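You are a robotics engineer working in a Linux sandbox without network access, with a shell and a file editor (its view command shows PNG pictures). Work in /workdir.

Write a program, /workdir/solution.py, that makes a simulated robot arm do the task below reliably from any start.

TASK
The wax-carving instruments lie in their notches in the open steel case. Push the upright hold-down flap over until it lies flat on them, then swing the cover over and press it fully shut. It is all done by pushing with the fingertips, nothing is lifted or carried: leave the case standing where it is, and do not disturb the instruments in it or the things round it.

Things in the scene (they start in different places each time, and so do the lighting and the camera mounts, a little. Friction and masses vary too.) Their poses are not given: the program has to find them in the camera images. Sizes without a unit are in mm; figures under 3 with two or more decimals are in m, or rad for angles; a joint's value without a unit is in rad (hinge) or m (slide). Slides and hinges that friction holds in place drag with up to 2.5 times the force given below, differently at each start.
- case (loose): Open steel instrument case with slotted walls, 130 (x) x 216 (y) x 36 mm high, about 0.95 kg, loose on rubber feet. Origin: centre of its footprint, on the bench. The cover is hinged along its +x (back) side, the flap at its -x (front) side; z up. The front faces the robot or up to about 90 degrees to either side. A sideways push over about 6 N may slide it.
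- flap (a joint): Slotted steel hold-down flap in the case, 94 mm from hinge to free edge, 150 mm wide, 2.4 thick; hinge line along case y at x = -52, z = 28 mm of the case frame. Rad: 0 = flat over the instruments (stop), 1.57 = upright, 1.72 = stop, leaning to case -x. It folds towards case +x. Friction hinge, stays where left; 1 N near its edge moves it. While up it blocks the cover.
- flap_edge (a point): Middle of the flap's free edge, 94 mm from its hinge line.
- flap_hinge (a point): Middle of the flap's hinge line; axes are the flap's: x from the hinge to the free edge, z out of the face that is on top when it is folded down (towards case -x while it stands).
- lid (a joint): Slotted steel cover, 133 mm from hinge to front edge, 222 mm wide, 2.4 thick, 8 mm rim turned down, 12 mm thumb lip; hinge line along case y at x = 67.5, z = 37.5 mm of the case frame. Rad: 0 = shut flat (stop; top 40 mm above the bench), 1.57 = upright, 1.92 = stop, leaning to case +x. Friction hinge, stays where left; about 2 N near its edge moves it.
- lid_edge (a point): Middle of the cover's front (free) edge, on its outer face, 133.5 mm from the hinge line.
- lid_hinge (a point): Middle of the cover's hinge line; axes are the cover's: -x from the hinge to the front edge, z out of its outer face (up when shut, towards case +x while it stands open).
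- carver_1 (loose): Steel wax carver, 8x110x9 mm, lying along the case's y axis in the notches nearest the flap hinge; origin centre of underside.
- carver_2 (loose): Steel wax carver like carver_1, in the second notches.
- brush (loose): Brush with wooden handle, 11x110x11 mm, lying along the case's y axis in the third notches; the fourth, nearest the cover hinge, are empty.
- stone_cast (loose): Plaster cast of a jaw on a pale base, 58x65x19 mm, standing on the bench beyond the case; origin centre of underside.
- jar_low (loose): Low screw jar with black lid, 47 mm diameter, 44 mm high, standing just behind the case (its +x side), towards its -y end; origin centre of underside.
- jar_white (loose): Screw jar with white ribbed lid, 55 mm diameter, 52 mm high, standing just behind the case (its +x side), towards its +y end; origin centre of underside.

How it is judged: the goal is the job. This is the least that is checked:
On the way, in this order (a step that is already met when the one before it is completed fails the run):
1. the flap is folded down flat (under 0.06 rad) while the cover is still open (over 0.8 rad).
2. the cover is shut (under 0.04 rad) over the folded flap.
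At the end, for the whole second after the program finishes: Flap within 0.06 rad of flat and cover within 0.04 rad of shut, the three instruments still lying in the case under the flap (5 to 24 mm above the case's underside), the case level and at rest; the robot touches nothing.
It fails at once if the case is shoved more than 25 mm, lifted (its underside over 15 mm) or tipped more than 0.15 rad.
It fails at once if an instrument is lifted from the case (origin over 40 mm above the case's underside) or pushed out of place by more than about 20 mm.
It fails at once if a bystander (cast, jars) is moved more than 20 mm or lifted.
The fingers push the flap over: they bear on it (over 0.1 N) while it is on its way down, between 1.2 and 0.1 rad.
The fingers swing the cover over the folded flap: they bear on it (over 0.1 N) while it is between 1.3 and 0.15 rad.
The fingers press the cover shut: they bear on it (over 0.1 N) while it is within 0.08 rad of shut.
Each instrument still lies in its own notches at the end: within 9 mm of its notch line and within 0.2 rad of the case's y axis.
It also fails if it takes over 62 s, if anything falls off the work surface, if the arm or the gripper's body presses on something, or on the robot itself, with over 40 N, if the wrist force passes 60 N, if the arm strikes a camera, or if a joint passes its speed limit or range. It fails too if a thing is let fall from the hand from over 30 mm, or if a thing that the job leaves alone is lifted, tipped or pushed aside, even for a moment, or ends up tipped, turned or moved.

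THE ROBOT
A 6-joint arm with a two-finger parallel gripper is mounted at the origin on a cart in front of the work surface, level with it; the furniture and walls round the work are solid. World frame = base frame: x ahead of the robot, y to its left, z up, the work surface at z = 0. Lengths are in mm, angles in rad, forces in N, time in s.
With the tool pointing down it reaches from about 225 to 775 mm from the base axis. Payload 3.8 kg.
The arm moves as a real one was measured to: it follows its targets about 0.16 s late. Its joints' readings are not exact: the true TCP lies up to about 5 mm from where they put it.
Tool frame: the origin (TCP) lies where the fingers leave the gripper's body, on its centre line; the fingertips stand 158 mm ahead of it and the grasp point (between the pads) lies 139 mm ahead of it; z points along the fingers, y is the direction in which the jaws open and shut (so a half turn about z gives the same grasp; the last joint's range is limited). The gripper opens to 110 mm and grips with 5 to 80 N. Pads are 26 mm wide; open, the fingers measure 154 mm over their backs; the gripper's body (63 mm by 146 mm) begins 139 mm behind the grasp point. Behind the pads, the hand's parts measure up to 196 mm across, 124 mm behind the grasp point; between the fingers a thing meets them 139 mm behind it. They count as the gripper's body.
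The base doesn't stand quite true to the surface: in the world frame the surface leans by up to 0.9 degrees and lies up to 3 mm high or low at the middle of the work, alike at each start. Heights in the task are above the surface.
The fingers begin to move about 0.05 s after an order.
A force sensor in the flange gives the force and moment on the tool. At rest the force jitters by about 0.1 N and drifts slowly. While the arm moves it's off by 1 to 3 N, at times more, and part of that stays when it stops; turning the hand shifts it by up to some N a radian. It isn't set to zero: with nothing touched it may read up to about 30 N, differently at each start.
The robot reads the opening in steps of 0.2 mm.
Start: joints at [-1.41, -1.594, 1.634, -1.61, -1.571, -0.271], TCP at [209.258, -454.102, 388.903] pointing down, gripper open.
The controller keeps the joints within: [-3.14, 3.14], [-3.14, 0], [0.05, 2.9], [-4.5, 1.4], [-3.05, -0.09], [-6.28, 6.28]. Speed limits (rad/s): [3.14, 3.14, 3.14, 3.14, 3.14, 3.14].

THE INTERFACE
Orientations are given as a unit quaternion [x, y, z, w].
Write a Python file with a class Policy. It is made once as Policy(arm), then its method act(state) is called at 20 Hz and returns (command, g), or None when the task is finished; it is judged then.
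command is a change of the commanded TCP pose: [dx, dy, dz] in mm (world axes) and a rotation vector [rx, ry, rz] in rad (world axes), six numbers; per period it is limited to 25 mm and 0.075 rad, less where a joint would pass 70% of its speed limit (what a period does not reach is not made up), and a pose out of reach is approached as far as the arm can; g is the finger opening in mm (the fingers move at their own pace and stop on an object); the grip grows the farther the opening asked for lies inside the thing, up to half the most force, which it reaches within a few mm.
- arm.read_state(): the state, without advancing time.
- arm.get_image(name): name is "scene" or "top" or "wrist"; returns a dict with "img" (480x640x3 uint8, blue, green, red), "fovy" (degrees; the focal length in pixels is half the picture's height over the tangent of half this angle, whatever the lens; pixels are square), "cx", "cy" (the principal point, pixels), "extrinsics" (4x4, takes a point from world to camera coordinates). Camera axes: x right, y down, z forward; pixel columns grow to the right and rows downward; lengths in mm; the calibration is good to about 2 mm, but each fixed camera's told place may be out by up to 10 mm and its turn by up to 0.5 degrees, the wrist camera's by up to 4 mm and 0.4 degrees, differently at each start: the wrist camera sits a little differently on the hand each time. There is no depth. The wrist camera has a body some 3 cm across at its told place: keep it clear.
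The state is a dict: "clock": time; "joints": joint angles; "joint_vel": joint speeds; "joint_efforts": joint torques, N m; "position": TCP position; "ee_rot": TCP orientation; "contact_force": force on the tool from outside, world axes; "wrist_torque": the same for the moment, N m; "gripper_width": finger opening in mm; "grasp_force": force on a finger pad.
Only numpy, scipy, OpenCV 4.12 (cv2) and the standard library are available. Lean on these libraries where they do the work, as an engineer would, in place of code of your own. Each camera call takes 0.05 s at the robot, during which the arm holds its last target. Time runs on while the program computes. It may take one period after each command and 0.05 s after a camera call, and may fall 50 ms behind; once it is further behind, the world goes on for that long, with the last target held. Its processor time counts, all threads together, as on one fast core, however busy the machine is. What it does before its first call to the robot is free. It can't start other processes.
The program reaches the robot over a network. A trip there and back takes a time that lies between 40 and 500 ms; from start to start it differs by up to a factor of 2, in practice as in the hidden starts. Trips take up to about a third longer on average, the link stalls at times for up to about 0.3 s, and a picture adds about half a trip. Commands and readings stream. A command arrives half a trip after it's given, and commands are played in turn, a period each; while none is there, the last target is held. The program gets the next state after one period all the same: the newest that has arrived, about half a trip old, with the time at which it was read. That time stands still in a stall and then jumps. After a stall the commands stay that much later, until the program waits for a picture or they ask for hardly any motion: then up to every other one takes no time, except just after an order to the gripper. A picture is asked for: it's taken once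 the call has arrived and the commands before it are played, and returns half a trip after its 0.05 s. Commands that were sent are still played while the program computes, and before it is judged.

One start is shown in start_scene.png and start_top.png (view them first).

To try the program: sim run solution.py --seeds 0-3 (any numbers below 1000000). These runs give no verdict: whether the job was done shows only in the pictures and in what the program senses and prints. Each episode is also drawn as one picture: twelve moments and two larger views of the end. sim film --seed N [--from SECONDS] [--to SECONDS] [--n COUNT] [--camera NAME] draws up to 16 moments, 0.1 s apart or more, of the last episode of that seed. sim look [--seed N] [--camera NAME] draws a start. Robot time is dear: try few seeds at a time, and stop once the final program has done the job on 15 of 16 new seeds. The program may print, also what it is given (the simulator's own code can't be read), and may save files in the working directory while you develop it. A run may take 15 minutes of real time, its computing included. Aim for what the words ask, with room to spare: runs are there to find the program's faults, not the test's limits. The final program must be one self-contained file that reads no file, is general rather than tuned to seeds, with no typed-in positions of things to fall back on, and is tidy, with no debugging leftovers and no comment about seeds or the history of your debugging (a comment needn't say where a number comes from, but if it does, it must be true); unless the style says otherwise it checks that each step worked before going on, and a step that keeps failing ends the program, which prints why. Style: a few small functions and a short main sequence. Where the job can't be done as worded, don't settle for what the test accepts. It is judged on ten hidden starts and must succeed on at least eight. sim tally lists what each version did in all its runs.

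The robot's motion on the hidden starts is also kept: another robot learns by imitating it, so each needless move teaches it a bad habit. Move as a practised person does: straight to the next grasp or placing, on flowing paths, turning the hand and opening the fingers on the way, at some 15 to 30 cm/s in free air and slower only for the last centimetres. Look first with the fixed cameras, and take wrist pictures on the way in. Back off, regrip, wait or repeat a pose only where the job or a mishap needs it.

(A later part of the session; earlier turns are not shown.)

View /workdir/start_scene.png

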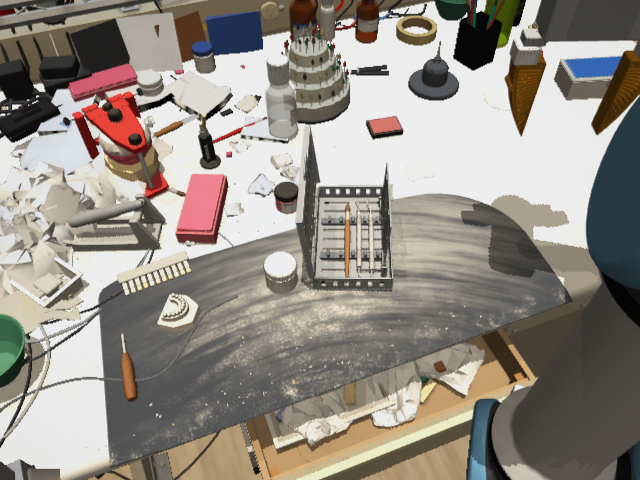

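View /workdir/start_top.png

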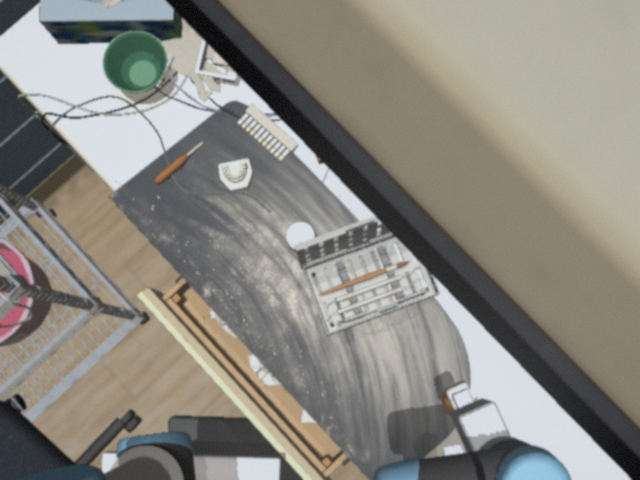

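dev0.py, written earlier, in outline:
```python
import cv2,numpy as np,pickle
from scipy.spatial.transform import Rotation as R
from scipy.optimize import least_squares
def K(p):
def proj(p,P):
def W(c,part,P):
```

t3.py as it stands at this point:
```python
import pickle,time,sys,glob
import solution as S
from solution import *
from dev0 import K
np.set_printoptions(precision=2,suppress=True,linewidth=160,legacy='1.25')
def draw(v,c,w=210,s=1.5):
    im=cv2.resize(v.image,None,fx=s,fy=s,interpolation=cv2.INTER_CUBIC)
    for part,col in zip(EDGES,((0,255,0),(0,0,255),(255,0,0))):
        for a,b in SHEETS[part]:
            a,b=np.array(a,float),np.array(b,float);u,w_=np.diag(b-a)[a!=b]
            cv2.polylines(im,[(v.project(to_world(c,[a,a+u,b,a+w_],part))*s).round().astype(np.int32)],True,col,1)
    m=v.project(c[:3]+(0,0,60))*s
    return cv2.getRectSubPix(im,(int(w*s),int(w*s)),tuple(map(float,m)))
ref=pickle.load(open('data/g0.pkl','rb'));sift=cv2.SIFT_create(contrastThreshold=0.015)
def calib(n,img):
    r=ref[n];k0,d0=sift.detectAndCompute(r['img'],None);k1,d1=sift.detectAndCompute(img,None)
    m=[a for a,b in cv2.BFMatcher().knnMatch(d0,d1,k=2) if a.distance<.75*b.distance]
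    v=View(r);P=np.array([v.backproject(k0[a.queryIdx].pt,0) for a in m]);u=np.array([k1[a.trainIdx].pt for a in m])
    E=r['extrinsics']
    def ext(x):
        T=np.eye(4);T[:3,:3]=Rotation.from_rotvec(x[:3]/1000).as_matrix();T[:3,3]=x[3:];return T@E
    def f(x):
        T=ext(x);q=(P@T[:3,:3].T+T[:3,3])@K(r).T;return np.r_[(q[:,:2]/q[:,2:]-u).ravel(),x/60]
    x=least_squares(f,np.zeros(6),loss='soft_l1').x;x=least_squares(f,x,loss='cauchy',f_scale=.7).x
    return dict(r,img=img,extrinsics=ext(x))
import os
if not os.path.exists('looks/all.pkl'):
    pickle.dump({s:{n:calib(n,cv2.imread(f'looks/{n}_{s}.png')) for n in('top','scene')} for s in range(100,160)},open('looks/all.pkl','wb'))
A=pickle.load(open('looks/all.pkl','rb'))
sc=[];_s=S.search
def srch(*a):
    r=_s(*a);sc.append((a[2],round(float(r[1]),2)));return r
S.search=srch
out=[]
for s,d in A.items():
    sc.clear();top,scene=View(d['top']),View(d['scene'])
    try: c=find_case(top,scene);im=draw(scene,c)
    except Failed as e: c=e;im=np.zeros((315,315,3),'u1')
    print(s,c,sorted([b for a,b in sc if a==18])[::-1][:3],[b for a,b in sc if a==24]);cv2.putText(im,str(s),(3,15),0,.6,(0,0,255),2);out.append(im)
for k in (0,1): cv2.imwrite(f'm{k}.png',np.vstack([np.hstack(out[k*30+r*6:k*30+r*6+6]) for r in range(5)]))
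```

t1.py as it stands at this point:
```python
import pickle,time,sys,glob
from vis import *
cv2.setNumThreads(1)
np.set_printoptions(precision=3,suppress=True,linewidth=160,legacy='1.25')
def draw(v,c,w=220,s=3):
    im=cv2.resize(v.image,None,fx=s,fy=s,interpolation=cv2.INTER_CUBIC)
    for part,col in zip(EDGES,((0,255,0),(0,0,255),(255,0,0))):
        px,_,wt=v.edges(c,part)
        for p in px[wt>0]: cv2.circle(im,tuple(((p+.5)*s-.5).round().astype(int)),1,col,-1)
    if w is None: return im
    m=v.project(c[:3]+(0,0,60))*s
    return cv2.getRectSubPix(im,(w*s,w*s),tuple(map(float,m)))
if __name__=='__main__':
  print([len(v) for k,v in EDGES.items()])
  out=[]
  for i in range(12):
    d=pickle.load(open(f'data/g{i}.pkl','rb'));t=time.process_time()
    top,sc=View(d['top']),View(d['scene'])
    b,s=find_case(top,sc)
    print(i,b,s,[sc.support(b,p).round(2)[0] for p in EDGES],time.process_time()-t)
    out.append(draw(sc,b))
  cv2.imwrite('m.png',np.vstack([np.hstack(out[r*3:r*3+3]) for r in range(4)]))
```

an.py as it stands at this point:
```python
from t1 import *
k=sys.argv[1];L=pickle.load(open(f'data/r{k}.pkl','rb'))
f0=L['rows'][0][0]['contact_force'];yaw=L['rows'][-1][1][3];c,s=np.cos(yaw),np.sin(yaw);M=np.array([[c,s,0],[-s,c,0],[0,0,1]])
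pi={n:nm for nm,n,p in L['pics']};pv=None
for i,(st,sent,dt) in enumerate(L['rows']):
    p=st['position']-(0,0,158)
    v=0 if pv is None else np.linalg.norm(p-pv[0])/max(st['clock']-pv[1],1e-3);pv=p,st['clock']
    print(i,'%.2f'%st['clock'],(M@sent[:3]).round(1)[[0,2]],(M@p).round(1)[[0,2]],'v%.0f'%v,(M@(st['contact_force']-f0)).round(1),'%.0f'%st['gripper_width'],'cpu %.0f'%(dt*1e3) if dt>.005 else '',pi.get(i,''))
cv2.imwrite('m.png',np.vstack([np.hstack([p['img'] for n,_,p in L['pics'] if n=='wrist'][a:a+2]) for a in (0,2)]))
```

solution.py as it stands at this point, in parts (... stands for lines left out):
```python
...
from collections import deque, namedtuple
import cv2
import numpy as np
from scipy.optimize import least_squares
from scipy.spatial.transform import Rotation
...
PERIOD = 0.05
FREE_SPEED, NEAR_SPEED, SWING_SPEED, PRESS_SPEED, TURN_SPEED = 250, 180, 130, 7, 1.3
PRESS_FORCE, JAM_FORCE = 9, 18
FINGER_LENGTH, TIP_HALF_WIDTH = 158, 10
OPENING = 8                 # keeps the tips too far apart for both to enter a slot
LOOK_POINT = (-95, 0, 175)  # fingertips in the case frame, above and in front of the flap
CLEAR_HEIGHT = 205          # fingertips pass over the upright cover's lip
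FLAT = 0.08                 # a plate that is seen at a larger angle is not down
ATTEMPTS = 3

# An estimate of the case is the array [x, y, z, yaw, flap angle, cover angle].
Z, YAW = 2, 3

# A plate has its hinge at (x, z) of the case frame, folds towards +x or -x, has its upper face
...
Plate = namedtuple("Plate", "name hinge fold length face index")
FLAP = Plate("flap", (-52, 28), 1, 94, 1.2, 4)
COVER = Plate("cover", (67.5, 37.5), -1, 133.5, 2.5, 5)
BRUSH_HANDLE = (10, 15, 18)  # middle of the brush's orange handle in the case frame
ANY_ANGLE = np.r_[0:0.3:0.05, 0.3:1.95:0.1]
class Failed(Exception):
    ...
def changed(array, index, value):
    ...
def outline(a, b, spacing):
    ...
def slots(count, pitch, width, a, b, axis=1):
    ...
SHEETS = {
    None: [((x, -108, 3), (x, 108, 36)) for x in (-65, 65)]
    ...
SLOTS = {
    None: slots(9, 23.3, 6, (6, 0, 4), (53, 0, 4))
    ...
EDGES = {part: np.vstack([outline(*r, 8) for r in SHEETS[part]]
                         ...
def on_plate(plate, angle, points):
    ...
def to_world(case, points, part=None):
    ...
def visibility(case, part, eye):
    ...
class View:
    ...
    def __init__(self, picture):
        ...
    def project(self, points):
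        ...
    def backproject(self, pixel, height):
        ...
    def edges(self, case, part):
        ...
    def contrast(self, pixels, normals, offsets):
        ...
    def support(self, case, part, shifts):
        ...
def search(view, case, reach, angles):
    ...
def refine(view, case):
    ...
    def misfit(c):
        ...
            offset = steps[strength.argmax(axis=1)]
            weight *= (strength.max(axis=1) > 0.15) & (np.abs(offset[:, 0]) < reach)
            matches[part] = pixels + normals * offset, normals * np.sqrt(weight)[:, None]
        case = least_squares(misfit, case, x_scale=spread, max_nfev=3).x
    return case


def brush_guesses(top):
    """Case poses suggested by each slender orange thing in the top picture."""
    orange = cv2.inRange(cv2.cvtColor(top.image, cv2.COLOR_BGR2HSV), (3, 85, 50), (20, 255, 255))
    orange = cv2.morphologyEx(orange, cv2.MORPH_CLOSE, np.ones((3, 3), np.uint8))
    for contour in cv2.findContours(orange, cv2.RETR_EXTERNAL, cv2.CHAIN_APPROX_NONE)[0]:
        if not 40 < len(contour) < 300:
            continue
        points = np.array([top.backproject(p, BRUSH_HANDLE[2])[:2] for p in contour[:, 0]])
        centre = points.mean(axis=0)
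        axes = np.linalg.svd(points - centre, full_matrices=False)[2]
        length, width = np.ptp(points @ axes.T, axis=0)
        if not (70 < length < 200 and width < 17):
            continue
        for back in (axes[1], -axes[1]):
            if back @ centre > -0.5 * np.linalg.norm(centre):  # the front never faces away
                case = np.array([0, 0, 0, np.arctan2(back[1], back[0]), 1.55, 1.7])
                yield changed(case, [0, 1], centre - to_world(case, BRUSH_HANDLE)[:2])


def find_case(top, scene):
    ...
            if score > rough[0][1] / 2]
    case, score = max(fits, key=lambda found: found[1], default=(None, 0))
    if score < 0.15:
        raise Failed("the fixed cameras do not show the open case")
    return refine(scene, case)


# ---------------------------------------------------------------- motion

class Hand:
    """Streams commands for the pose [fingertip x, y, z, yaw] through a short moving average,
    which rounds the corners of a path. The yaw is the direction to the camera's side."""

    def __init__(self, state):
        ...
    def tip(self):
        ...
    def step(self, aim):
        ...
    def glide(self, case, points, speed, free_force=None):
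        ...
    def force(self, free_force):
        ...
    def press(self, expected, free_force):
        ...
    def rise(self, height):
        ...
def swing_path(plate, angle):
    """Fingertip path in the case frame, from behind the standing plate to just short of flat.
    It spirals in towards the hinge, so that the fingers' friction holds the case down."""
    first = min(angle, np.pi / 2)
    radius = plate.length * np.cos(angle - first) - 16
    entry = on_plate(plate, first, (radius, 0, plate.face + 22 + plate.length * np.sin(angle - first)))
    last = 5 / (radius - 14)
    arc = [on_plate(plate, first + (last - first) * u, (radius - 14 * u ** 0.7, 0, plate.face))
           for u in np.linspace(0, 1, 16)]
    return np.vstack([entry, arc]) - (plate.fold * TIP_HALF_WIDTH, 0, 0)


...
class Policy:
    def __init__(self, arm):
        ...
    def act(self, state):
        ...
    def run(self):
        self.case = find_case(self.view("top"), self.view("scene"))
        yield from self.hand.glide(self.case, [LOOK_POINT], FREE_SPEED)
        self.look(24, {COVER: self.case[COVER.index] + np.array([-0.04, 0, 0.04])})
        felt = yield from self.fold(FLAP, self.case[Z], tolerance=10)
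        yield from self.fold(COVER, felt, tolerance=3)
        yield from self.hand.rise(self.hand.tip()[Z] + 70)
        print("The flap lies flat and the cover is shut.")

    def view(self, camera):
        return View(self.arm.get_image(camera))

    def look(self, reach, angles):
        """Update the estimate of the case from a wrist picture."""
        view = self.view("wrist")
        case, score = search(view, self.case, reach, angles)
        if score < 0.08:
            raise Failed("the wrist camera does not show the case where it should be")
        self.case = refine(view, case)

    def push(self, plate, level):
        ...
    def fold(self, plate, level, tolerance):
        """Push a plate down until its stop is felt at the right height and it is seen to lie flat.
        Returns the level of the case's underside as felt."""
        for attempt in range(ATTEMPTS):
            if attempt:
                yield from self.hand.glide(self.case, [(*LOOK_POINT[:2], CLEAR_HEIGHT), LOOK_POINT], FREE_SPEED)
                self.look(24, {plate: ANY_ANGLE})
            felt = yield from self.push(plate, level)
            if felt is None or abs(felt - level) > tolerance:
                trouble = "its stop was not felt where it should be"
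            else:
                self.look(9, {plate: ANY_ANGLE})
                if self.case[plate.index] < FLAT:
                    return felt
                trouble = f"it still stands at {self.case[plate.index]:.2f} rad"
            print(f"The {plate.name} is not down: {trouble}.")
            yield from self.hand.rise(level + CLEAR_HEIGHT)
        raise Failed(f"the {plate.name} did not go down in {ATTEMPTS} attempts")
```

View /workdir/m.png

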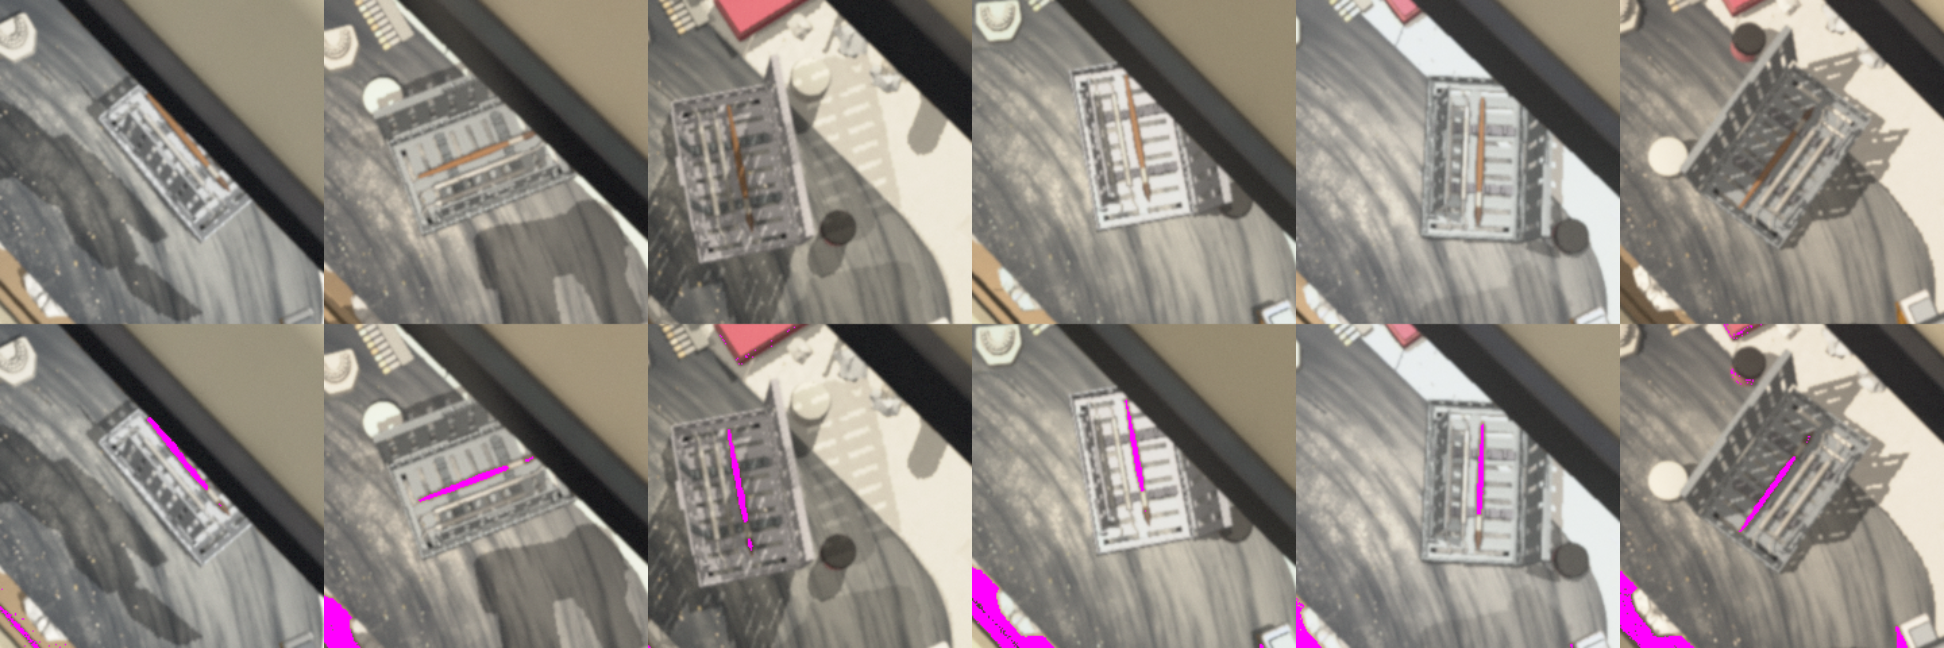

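```bash
cd /workdir; python3 - <<'E'
s=open('solution.py').read()
a=s.index('def brush_guesses');b=s.index('# ---------------------------------------------------------------- motion')
s=s[:a]+'''def brush_guesses(view):
    """Case poses suggested by each slender orange thing in a picture from above."""
    orange = cv2.inRange(cv2.cvtColor(view.image, cv2.COLOR_BGR2HSV), (3, 85, 40), (20, 255, 255))
    orange = cv2.morphologyEx(orange, cv2.MORPH_CLOSE, np.ones((3, 3), np.uint8))
    for contour in cv2.findContours(orange, cv2.RETR_EXTERNAL, cv2.CHAIN_APPROX_NONE)[0]:
        if not 40 < len(contour) < 400:
            continue
        points = np.array([view.backproject(p, BRUSH_HANDLE[2])[:2] for p in contour[:, 0]])
        centre = points.mean(axis=0)
        axes = np.linalg.svd(points - centre, full_matrices=False)[2]
        length, width = np.ptp(points @ axes.T, axis=0)
        if not (70 < length < 200 and width < 17):
            continue
        for back in (axes[1], -axes[1]):
            if back @ centre > -0.3 * np.linalg.norm(centre):  # the front never faces away
                case = np.array([0, 0, 0, np.arctan2(back[1], back[0]), 1.55, 1.7])
                yield changed(case, [0, 1], centre - to_world(case, BRUSH_HANDLE)[:2])


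def find_case(above, scene):
    """The open case, guessed in a view from above and fitted in the scene view; None if unseen."""
    standing = {FLAP: np.arange(1.34, 1.73, 0.06), COVER: np.arange(1.52, 1.93, 0.04)}
    guesses = [search(above, case, 12, {COVER: (1.6, 1.7, 1.8)}) for case in brush_guesses(above)]
    fits = []
    for guess, score_above in sorted(guesses, key=lambda found: -found[1])[:4]:
        case, score = search(scene, guess, 24, standing)
        fits.append((score + score_above, case))
        if score > 0.35:  # beyond doubt
            break
    if not fits:
        return None
    case, score = search(scene, max(fits, key=lambda fit: fit[0])[1], 24, standing)
    return refine(scene, case) if score > 0.13 else None


'''+s[b:]
s=s.replace('''        self.case = find_case(self.view("top"), self.view("scene"))
''','''        self.find()
''')
s=s.replace('''    def look(self''','''    def find(self):
        """Find the case before moving; the wrist camera helps if the top camera's view is blocked."""
        scene = self.view("scene")
        for camera in ("top", "wrist"):
            self.case = find_case(self.view(camera), scene)
            if self.case is not None:
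                return
        raise Failed("the cameras do not show the open case")

    def look(self''')
s=s.replace("FLAT = 0.08 ","FLAT = 0.1  ")
open('solution.py','w').write(s)
t=open('t3.py').read()
t=t.replace("a==18","a==12").replace("except Failed as e","except TypeError as e").replace("sc.clear();","sc.clear();t=time.process_time();").replace("if a==24])","if a==24],round(time.process_time()-t,2))")
t+='''
for i in range(12):
    d=pickle.load(open(f'data/g{i}.pkl','rb'));sc.clear();print(i,find_case(View(d['top']),View(d['scene'])),find_case(View(d['wrist']),View(d['scene'])))
'''
open('t3.py','w').write(t)
E
OMP_NUM_THREADS=1 python3 t3.py; sim look --seed 117 --camera wrist
```

```text
100 [ 492.72 -263.18   -4.54   -1.78    1.64    1.67] [0.12, 0.09, 0.06] [0.7, 0.68] 0.48
101 [ 499.08 -290.95   -2.15   -0.19    1.51    1.64] [0.23, 0.04] [0.66, 0.63] 0.39
102 [ 451.46 -262.7    -3.2    -1.05    1.59    1.66] [0.12, 0.07, 0.03] [0.75, 0.76] 0.43
103 [ 461.61 -304.88   -2.97    0.59    1.55    1.65] [0.16, 0.03] [0.33, 0.05, 0.27] 0.68
104 [ 493.51 -251.72   -1.75   -1.54    1.45    1.65] [0.15] [0.64, 0.65] 0.49
105 [ 480.42 -214.01   -1.25   -0.44    1.57    1.64] [0.16] [0.78, 0.78] 0.48
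106 [ 501.28 -329.75   -2.76   -0.56    1.54    1.74] [0.16, 0.02] [0.48, 0.48] 0.46
107 [ 481.36 -276.09   -1.44    0.23    1.5     1.67] [0.13] [0.29, 0.28] 0.38
108 [ 492.88 -256.08   -0.78   -0.89    1.39    1.7 ] [0.17, 0.05] [0.67, 0.7] 0.42
109 [ 475.02 -232.55   -2.93   -0.95    1.63    1.58] [0.16, 0.06] [0.83, 0.86] 0.36
110 [ 498.83 -273.87   -4.63   -0.45    1.57    1.78] [0.22, 0.02, 0.01] [0.62, 0.61] 0.36
111 [ 450.72 -311.89    0.73    0.      1.42    1.77] [0.1, 0.05, 0.05] [0.45, 0.42] 0.41
112 [ 450.14 -232.34   -4.03   -1.85    1.49    1.8 ] [0.12, 0.08, 0.03] [0.58, 0.58] 0.38
113 [ 446.39 -315.18   -1.76   -0.13    1.41    1.68] [0.15, 0.04] [0.55, 0.56] 0.36
114 [ 485.59 -314.94   -0.95    0.14    1.38    1.77] [0.18] [0.43, 0.42] 0.31
115 [ 485.71 -261.02   -2.83    0.48    1.51    1.73] [0.18, 0.03] [0.3, 0.07, 0.28] 0.46
116 [ 453.32 -228.01   -5.81    0.85    1.6     1.6 ] [0.13, 0.02] [0.3, 0.06, 0.31] 0.48
117 [ 493.62 -311.57   -4.02   -0.86    1.34    1.86] [0.02] [0.47, 0.54] 0.38
118 [ 498.37 -221.25   -3.33   -1.28    1.52    1.63] [0.1, 0.03] [0.75, 0.79] 0.4
119 [ 500.44 -246.58   -3.41   -1.49    1.46    1.67] [0.14, 0.03] [0.7, 0.71] 0.39
120 [ 492.86 -325.27   -0.99   -0.      1.43    1.65] [0.16, 0.05] [0.5, 0.47] 0.39
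121 [ 481.04 -299.77   -5.91   -0.22    1.6     1.71] [0.16, 0.04] [0.44, 0.46] 0.38
122 [ 493.01 -313.35   -4.32   -1.29    1.58    1.72] [0.2, 0.07, 0.04] [0.84, 0.79] 0.41
123 [ 484.65 -328.9    -3.93   -1.37    1.39    1.64] [0.11, 0.04, 0.02] [0.56, 0.55] 0.34
124 [ 489.86 -238.58   -0.49    0.27    1.49    1.78] [0.19, 0.04, 0.03] [0.36, 0.33] 0.38
125 [ 494.35 -275.22   -4.22   -1.38    1.45    1.74] [0.09, 0.04] [0.84, 0.78] 0.35
126 [ 443.42 -220.17   -3.96    0.93    1.63    1.65] [0.1, 0.07] [0.3, 0.15, 0.29] 0.59
127 [ 446.64 -305.86   -2.5     0.73    1.65    1.6 ] [0.11, 0.09, 0.02] [0.21, 0.15, 0.04, 0.26] 0.73
128 [ 480.67 -275.63   -1.92   -0.74    1.58    1.64] [0.13, 0.06, 0.01] [0.64, 0.67] 0.49
129 [ 466.62 -303.97   -2.68    0.69    1.45    1.76] [0.19, 0.05, 0.02] [0.26, 0.09, 0.04, 0.01, 0.24] 1.1
130 [ 469.03 -323.26   -3.25   -0.73    1.67    1.73] [0.22, 0.05, -0.01] [0.7, 0.72] 0.33
131 [ 482.37 -262.64   -4.36   -1.47    1.56    1.77] [0.2] [0.75, 0.74] 0.31
132 [ 452.73 -237.23   -4.51    0.66    1.56    1.68] [0.11] [0.25, 0.26] 0.31
133 [ 501.47 -273.11   -1.76   -0.23    1.46    1.66] [0.2, 0.05] [0.56, 0.54] 0.33
134 [ 502.55 -273.89   -3.74    0.36    1.55    1.66] [0.07] [0.29, 0.26] 0.32
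135 [ 475.48 -299.7    -5.86    0.96    1.57    1.57] [0.09, 0.04, 0.03] [0.25, 0.14, 0.0, 0.02, 0.24] 1.02
136 [ 449.34 -323.1    -2.89   -0.83    1.63    1.58] [0.16, 0.05] [0.76, 0.76] 0.34
137 [ 493.66 -301.41   -2.68   -0.09    1.44    1.72] [0.18, 0.04] [0.6, 0.57] 0.32
138 [ 477.45 -238.81   -4.16    0.81    1.52    1.75] [0.16, 0.04] [0.32, 0.03, 0.3] 0.46
139 [ 467.71 -264.86   -3.23   -1.69    1.6     1.66] [0.08, 0.03] [0.82, 0.76] 0.32
140 [ 481.89 -257.84   -1.73   -1.26    1.52    1.65] [0.11, 0.02, 0.0] [0.61, 0.62] 0.35
141 [ 486.14 -212.41   -0.15   -1.38    1.64    1.65] [0.08] [0.5, 0.52] 0.33
142 [ 444.36 -319.75   -4.57    0.88    1.46    1.61] [0.13, 0.08, 0.03] [0.37, 0.35] 0.34
143 [ 467.58 -216.76   -3.32   -0.      1.64    1.67] [0.13, 0.03, -0.0] [0.37, 0.39] 0.35
144 [ 490.03 -326.37   -3.59   -1.63    1.43    1.66] [0.1, 0.09] [0.67, 0.66] 0.33
145 [ 479.59 -302.33   -4.99   -1.29    1.39    1.71] [0.22, 0.04] [0.88, 0.82] 0.32
146 [ 490.1  -287.36   -2.73   -0.93    1.67    1.56] [0.13, 0.02] [0.58, 0.56] 0.33
147 [ 469.94 -289.65   -5.34   -1.32    1.42    1.67] [0.21, 0.04] [0.81, 0.76] 0.34
148 [ 480.66 -267.43   -2.08    0.04    1.46    1.63] [0.11, 0.04, 0.04] [0.36, 0.34] 0.38
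149 [ 448.16 -302.42   -3.35    0.24    1.43    1.76] [0.12, 0.04] [0.26, 0.04, 0.32] 0.48
150 [ 442.6  -221.06   -2.23   -0.94    1.5     1.65] [0.11, 0.03] [0.58, 0.6] 0.4
151 [ 471.48 -289.98   -2.06    0.09    1.52    1.76] [0.16, 0.04] [0.36, 0.33] 0.45
152 [ 455.92 -303.37   -4.72   -0.34    1.58    1.73] [0.19] [0.58, 0.55] 0.44
153 [ 504.29 -260.31   -5.47    0.57    1.62    1.6 ] [0.12, 0.04, 0.02] [0.23, 0.06, 0.04, 0.02, 0.22] 1.14
154 [ 477.27 -252.97   -1.75   -1.33    1.36    1.72] [0.17, 0.02, 0.01] [0.66, 0.63] 0.5
155 [ 460.55 -232.92   -0.87   -0.04    1.56    1.73] [0.14, 0.07] [0.48, 0.47] 0.44
156 [ 450.76 -333.86   -2.43   -1.69    1.41    1.67] [0.11, 0.05, 0.04] [0.68, 0.61] 0.54
157 [ 457.74 -228.51   -0.6    -1.34    1.52    1.65] [0.11, 0.03] [0.53, 0.57] 0.44
158 [ 499.16 -238.61    0.68   -0.18    1.46    1.72] [0.19, 0.02] [0.64, 0.65] 0.45
159 [ 488.9  -261.15    0.12   -1.07    1.38    1.69] [0.16, 0.12] [0.85, 0.86] 0.44
0 [ 481.39 -302.68   -5.75   -1.85    1.53    1.69] None
1 [ 462.97 -284.22   -9.76   -1.63    1.6     1.73] [ 462.89 -283.84  -10.1    -1.63    1.59    1.74]
2 [ 486.14 -213.66   -5.03    0.85    1.58    1.74] None
3 [ 458.84 -301.06   -2.79   -0.21    1.61    1.74] [ 459.66 -301.88   -5.27   -0.21    1.61    1.73]
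4 [ 505.27 -272.1    -2.72   -1.66    1.57    1.73] None
5 [ 504.76 -235.03   -2.85   -1.07    1.52    1.7 ] [ 504.58 -234.68   -2.19   -1.07    1.52    1.71]
6 [ 490.83 -286.98   -2.92   -0.81    1.49    1.72] [ 490.89 -287.13   -3.02   -0.81    1.49    1.72]
7 [ 479.83 -219.66   -6.8    -1.25    1.47    1.76] [ 479.9  -219.8    -7.11   -1.25    1.46    1.76]
8 [ 478.92 -215.78   -0.82    0.39    1.68    1.73] None
9 [ 487.74 -288.41    3.48    0.35    1.41    1.75] None
10 [ 454.59 -275.59   -4.6    -1.81    1.4     1.66] None
11 [ 507.98 -303.03   -4.3    -1.47    1.6     1.77] [ 507.72 -302.3    -4.23   -1.47    1.59    1.76]
picture: /workdir/pics/look_128.png
```

```bash
cd /workdir; python3 - <<'E'
s=open('solution.py').read()
a=s.index('    first = min(angle');b=s.index('    return np.vstack([entry, arc])')
s=s[:a]+'''    lean = max(angle - np.pi / 2, 0.08)  # allows for a plate that leans back more than it seems
    radius = plate.length * np.cos(lean) - 16
    entry = on_plate(plate, np.pi / 2, (radius, 0, plate.face + plate.length * np.sin(lean) + 22))
    inward = radius - 14 * np.linspace(0, 1, 16) ** 0.7
    angles = np.linspace(np.pi / 2, 5 / inward[-1], 16)
    arc = [on_plate(plate, a, (r, 0, plate.face)) for a, r in zip(angles, inward)]
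'''+s[b:]
s=s.replace("self.look(24, {COVER: self.case[COVER.index] + np.array([-0.04, 0, 0.04])})","self.look(27, {COVER: self.case[COVER.index] + np.linspace(-0.12, 0.12, 7)})").replace("self.look(24, {plate","self.look(27, {plate")
open('solution.py','w').write(s)
E
cat solution.py dbg.py > try.py; for s in 117 135 112 103; do sim run try.py --seeds $s; done
```

```text
seed 117: ran (11.93 s, 0.44 s of it while the program computed)
  peaks (forces smoothed over 0.04 s; joint_speed as a share of its limit): {'wrist_N': 15.56, 'joint_speed': 0.28}
  printed:
    fixed [ 490.045 -312.35    -7.576   -0.854    1.343    1.858] [0.47]
    wrist [ 503.261 -314.513  -10.663   -0.856    1.354    1.82 ] [0.32]
    flap level -10.7 felt -7.5 t 4.8
    wrist [ 502.16  -313.308  -11.556   -0.857    0.044    1.812] [0.37]
    cover level -7.5 felt -7.1 t 9.3
    wrist [ 500.055 -311.238   -9.294   -0.858    0.044    0.014] [0.35]
    The flap lies flat and the cover is shut.
    log 3
seed 117 drawn, picture: /workdir/pics/film_16_117.png
1 run
seed 135: ran (24.67 s, 0.76 s of it while the program computed)
  peaks (forces smoothed over 0.04 s; joint_speed as a share of its limit): {'wrist_N': 18.69, 'joint_speed': 0.33}
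  printed:
    fixed [ 486.056 -282.592   -4.796    0.962    1.583    1.608] [0.26]
    wrist [ 478.723 -297.907   -4.535    0.966    1.595    1.651] [0.14]
    flap level -4.5 felt -8.4 t 6.0
    wrist [ 476.312 -291.287   -4.729    0.959    0.136    1.656] [0.18]
    The flap is not down: it still stands at 0.14 rad.
    wrist [ 479.076 -296.836   -6.686    0.957   -0.071    1.671] [0.25]
    flap level -4.5 felt -8.7 t 11.7
    wrist [ 476.97  -291.513   -6.055    0.954    0.148    1.67 ] [0.14]
    The flap is not down: it still stands at 0.15 rad.
    wrist [ 479.406 -296.716   -7.936    0.955   -0.058    1.674] [0.28]
    flap level -4.5 felt -8.6 t 17.3
    wrist [ 481.298 -293.843   -7.24     0.954   -0.041    1.684] [0.13]
    cover level -8.6 felt -8.9 t 22.0
    wrist [ 479.581 -297.263   -5.321    0.952   -0.041   -0.025] [0.26]
    The flap lies flat and the cover is shut.
    log 4
seed 135 drawn, picture: /workdir/pics/film_17_135.png
1 run
seed 112: ran (12.74 s, 0.38 s of it while the program computed)
  peaks (forces smoothed over 0.04 s; joint_speed as a share of its limit): {'wrist_N': 20.01, 'joint_speed': 0.3}
  printed:
    fixed [ 464.853 -233.998   -2.012   -1.845    1.513    1.788] [0.59]
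    wrist [ 453.893 -229.862   -5.372   -1.849    1.515    1.717] [0.16]
    flap level -5.4 felt -6.2 t 5.6
    wrist [ 452.579 -228.261   -4.542   -1.85     0.017    1.722] [0.29]
    cover level -6.2 felt -5.7 t 10.1
    wrist [ 452.493 -228.696   -3.668   -1.848    0.017    0.013] [0.29]
    The flap lies flat and the cover is shut.
    log 5
seed 112 drawn, picture: /workdir/pics/film_18_112.png
1 run
seed 103: ran (25.27 s, 0.32 s of it while the program computed)
  peaks (forces smoothed over 0.04 s; joint_speed as a share of its limit): {'wrist_N': 20.18, 'joint_speed': 0.31}
  printed:
    fixed [ 467.973 -307.284   -2.607    0.607    1.568    1.683] [0.28]
    wrist [ 466.482 -309.515   -2.026    0.612    1.561    1.774] [0.19]
    flap level -2.0 felt -8.8 t 5.9
    wrist [ 469.836 -305.781   -2.247    0.612    0.156    1.776] [0.2]
    The flap is not down: it still stands at 0.16 rad.
    wrist [ 478.051 -319.873   -2.416    0.606    0.224    1.77 ] [0.26]
    flap level -2.0 felt -9.3 t 11.9
    wrist [ 477.664 -315.37    -4.147    0.605    0.19     1.78 ] [0.16]
    The flap is not down: it still stands at 0.19 rad.
    wrist [ 464.594 -307.943   -1.396    0.599   -0.022    1.772] [0.33]
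    flap level -2.0 felt -8.7 t 18.0
    wrist [ 464.785 -299.876   -0.187    0.595    0.081    1.775] [0.21]
    cover level -8.7 felt -9.0 t 22.8
    wrist [ 464.914 -301.429    0.384    0.599    0.073   -0.01 ] [0.21]
    The flap lies flat and the cover is shut.
    log 6
seed 103 drawn, picture: /workdir/pics/film_19_103.png
1 run
```

```bash
cd /workdir; cat > t4.py <<'E'
import pickle,sys
from solution import *
def draw(v,c,s=2):
    im=cv2.resize(v.image,None,fx=s,fy=s,interpolation=cv2.INTER_CUBIC)
    im=cv2.convertScaleAbs(im,alpha=1.3)
    for part,col in zip(EDGES,((0,255,0),(0,0,255),(255,0,0))):
        px,_,wt=v.edges(c,part)
        for p in px[wt>0]: cv2.circle(im,tuple(((p+.5)*s-.5).round().astype(int)),1,col,-1)
    return im[:720,150:1110]
if __name__=='__main__':
  rows=[]
  for k in sys.argv[1:]:
    L=pickle.load(open(f'data/r{k}.pkl','rb'));P=[p for n,_,p in L['pics'] if n=='wrist']
    rows.append(np.hstack([draw(View(P[i]),L['cases'][i+1]) for i in (0,1)]))
  cv2.imwrite('m.png',np.vstack(rows))
E
python3 t4.py 4 6 5
```

View /workdir/m.png

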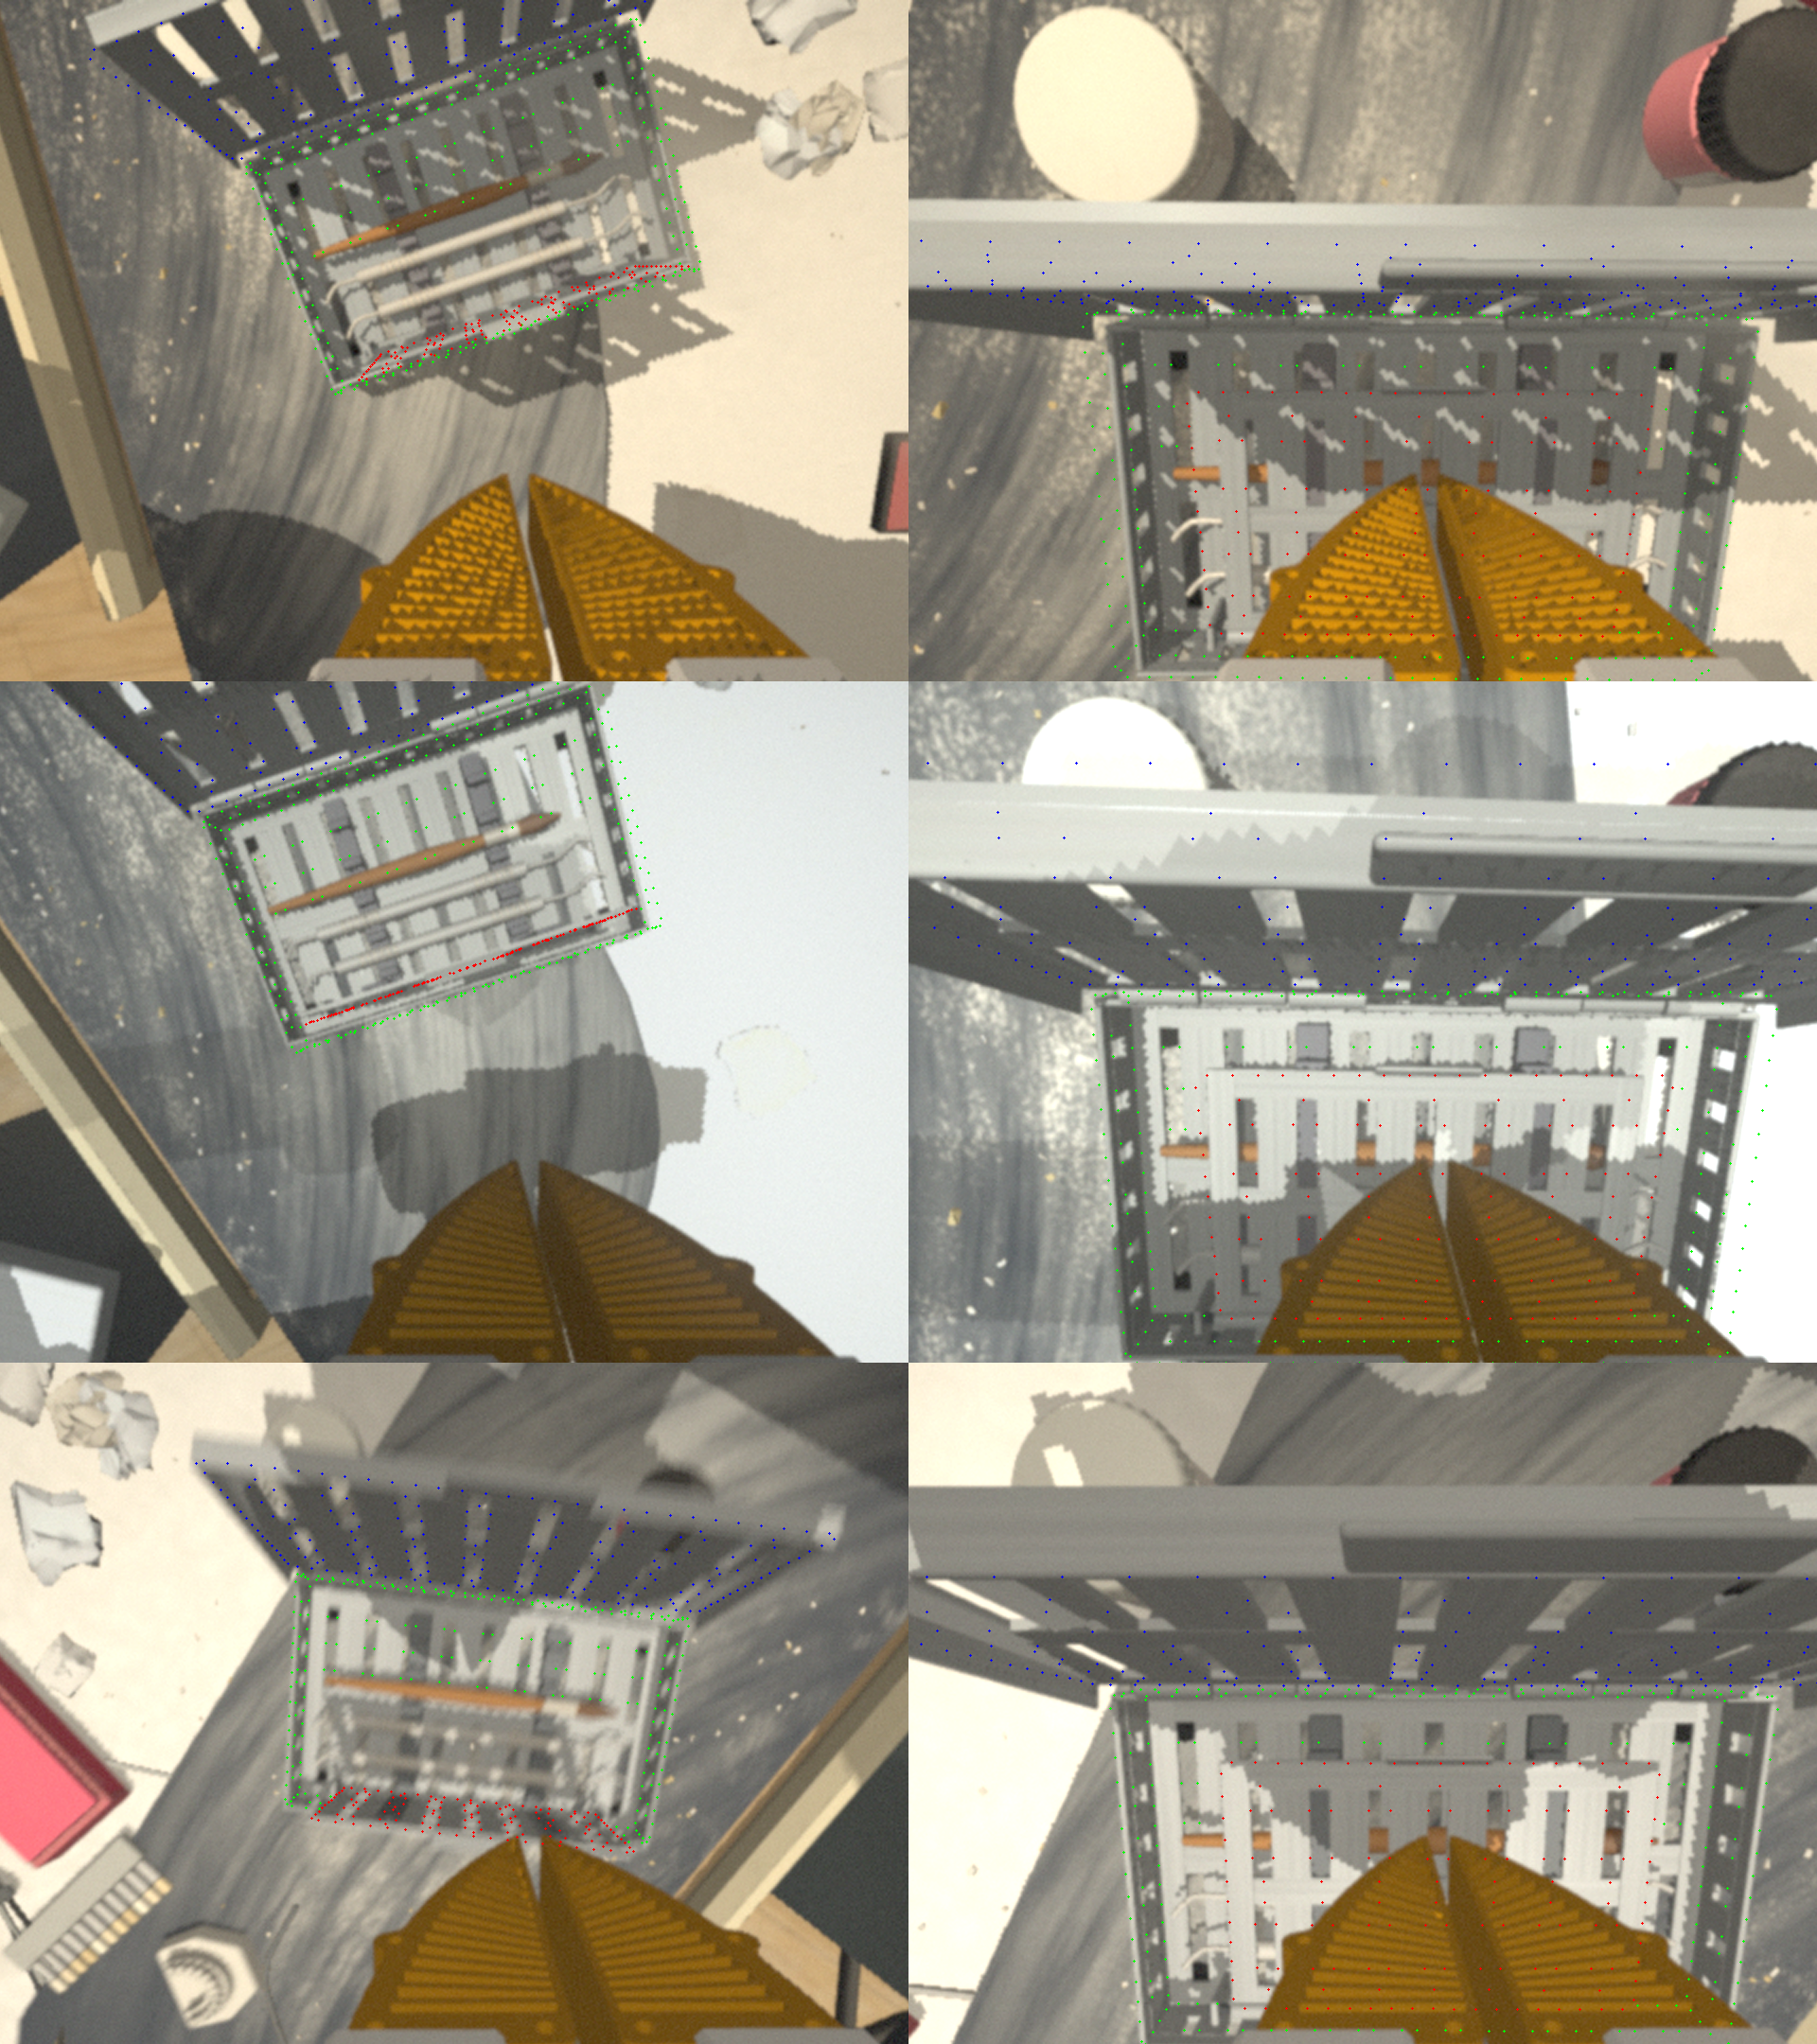

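```bash
cd /workdir; cat > t5.py <<'E'
import pickle,sys
from solution import *
from dev0 import K
np.set_printoptions(precision=3,suppress=True,linewidth=180,legacy='1.25')
def und(p,k): return dict(p,img=cv2.undistort(p['img'],K(p),np.array([k,0,0,0.])))
ks=[-.15,-.1,-.075,-.05,-.025,0,.05]
for k in range(1,7):
    L=pickle.load(open(f'data/r{k}.pkl','rb'));P=[p for n,_,p in L['pics'] if n=='wrist']+[L['end']['wrist']]
    for i in (0,1,-2,-1):
        c0=L['cases'][1].copy()
        if i: c0[4]=0
        if i<0: c0[5]=0
        res=[]
        for kk in ks:
            v=View(und(P[i],kk))
            c,s=max((search(v,changed(c0,2,z),12,{COVER:c0[5]+np.linspace(-.08,.08,5)} if i>=0 else {}) for z in range(-24,6,3)),key=lambda r:r[1])
            c=refine(v,refine(v,c));res.append((search(v,c,0,{})[1],c))
        print(k,i,np.array([r[0] for r in res]),res[5][1],'best',max(res,key=lambda r:r[0])[1])
E
OMP_NUM_THREADS=1 python3 t5.py
```

```text
1 0 [0.333 0.337 0.337 0.327 0.299 0.309 0.311] [ 464.219 -291.737   -8.271   -1.64     1.595    1.767] best [ 464.015 -292.434  -10.072   -1.64     1.609    1.761]
1 1 [0.282 0.302 0.31  0.312 0.33  0.328 0.343] [ 462.623 -291.977   -9.244   -1.639    0.032    1.772] best [ 463.104 -290.934  -12.263   -1.641    0.068    1.754]
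1 -2 [0.154 0.179 0.176 0.2   0.203 0.215 0.207] [ 463.004 -289.118   -4.647   -1.642    0.      -0.011] best [ 463.004 -289.118   -4.647   -1.642    0.      -0.011]
1 -1 [0.199 0.216 0.215 0.218 0.222 0.226 0.217] [ 462.845 -289.468   -4.926   -1.64     0.      -0.005] best [ 462.845 -289.468   -4.926   -1.64     0.      -0.005]
2 0 [0.326 0.366 0.374 0.376 0.369 0.368 0.347] [ 509.509 -304.344  -13.35    -1.467    1.605    1.772] best [ 509.701 -305.206  -10.269   -1.467    1.607    1.778]
2 1 [0.264 0.267 0.285 0.282 0.289 0.288 0.26 ] [ 507.73  -303.099   -9.737   -1.465    0.027    1.795] best [ 507.523 -303.408   -9.042   -1.464    0.031    1.792]
2 -2 [0.142 0.161 0.171 0.18  0.189 0.185 0.177] [ 507.859 -300.927   -7.813   -1.468   -0.       0.001] best [ 507.535 -301.008   -6.05    -1.467    0.      -0.   ]
2 -1 [0.186 0.196 0.196 0.197 0.197 0.198 0.195] [ 508.111 -300.61    -6.438   -1.469    0.      -0.02 ] best [ 508.111 -300.61    -6.438   -1.469    0.      -0.02 ]
3 0 [0.314 0.304 0.336 0.35  0.359 0.356 0.311] [ 503.331 -314.351  -11.38    -0.86     1.357    1.8  ] best [ 503.543 -314.833   -8.359   -0.862    1.36     1.799]
3 1 [0.297 0.32  0.308 0.32  0.319 0.33  0.319] [ 502.074 -313.448  -11.356   -0.856    0.036    1.812] best [ 502.074 -313.448  -11.356   -0.856    0.036    1.812]
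3 -2 [0.19  0.206 0.22  0.214 0.215 0.218 0.223] [ 499.927 -311.068   -9.226   -0.859    0.       0.012] best [ 499.762 -310.643   -9.453   -0.86     0.      -0.022]
3 -1 [0.233 0.243 0.243 0.242 0.242 0.241 0.235] [ 499.678 -311.224   -7.538   -0.858    0.      -0.017] best [ 499.985 -312.216   -4.283   -0.856    0.      -0.01 ]
4 0 [0.15  0.187 0.173 0.157 0.177 0.171 0.168] [ 480.358 -296.05    -9.337    0.953    1.599    1.693] best [ 482.379 -295.181   -3.001    0.963    1.6      1.766]
4 1 [0.205 0.228 0.229 0.226 0.215 0.21  0.191] [ 478.133 -296.359  -11.902    0.963    0.001    1.723] best [ 479.318 -296.936  -10.689    0.964    0.01     1.721]
4 -2 [0.152 0.185 0.194 0.195 0.195 0.189 0.191] [ 477.634 -298.126   -8.896    0.967    0.      -0.023] best [ 478.814 -296.572   -7.849    0.959    0.      -0.018]
4 -1 [0.223 0.235 0.235 0.243 0.242 0.242 0.251] [ 478.962 -296.996   -6.27     0.959    0.      -0.049] best [ 478.707 -297.612   -5.528    0.956    0.007   -0.07 ]
5 0 [0.231 0.229 0.225 0.219 0.216 0.219 0.208] [ 454.321 -228.477  -10.416   -1.852    1.512    1.759] best [ 453.837 -229.556   -4.823   -1.846    1.486    1.768]
5 1 [0.257 0.29  0.293 0.282 0.289 0.295 0.275] [ 452.73  -227.507   -4.38    -1.849    0.006    1.795] best [ 452.73  -227.507   -4.38    -1.849    0.006    1.795]
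5 -2 [0.138 0.161 0.153 0.162 0.164 0.173 0.176] [ 452.917 -227.12    -3.581   -1.849    0.       0.013] best [ 453.489 -226.807   -6.148   -1.852    0.       0.006]
5 -1 [0.19  0.209 0.21  0.21  0.213 0.217 0.212] [ 453.259 -227.47    -1.835   -1.851    0.      -0.018] best [ 453.259 -227.47    -1.835   -1.851    0.      -0.018]
6 0 [0.202 0.233 0.257 0.274 0.303 0.303 0.247] [ 466.016 -305.516  -14.889    0.582    1.566    1.829] best [ 466.016 -305.516  -14.889    0.582    1.566    1.829]
6 1 [0.289 0.323 0.313 0.285 0.298 0.3   0.281] [ 466.669 -305.707  -10.509    0.605    0.061    1.781] best [ 466.417 -306.2     -7.009    0.602    0.031    1.848]
6 -2 [0.156 0.185 0.193 0.198 0.195 0.18  0.18 ] [ 464.799 -306.435   -5.107    0.604    0.      -0.026] best [ 465.298 -307.186   -2.753    0.599    0.      -0.028]
6 -1 [0.199 0.207 0.208 0.203 0.208 0.199 0.188] [ 465.154 -306.935   -5.084    0.602    0.      -0.044] best [ 464.911 -307.331   -4.643    0.595    0.      -0.033]
```

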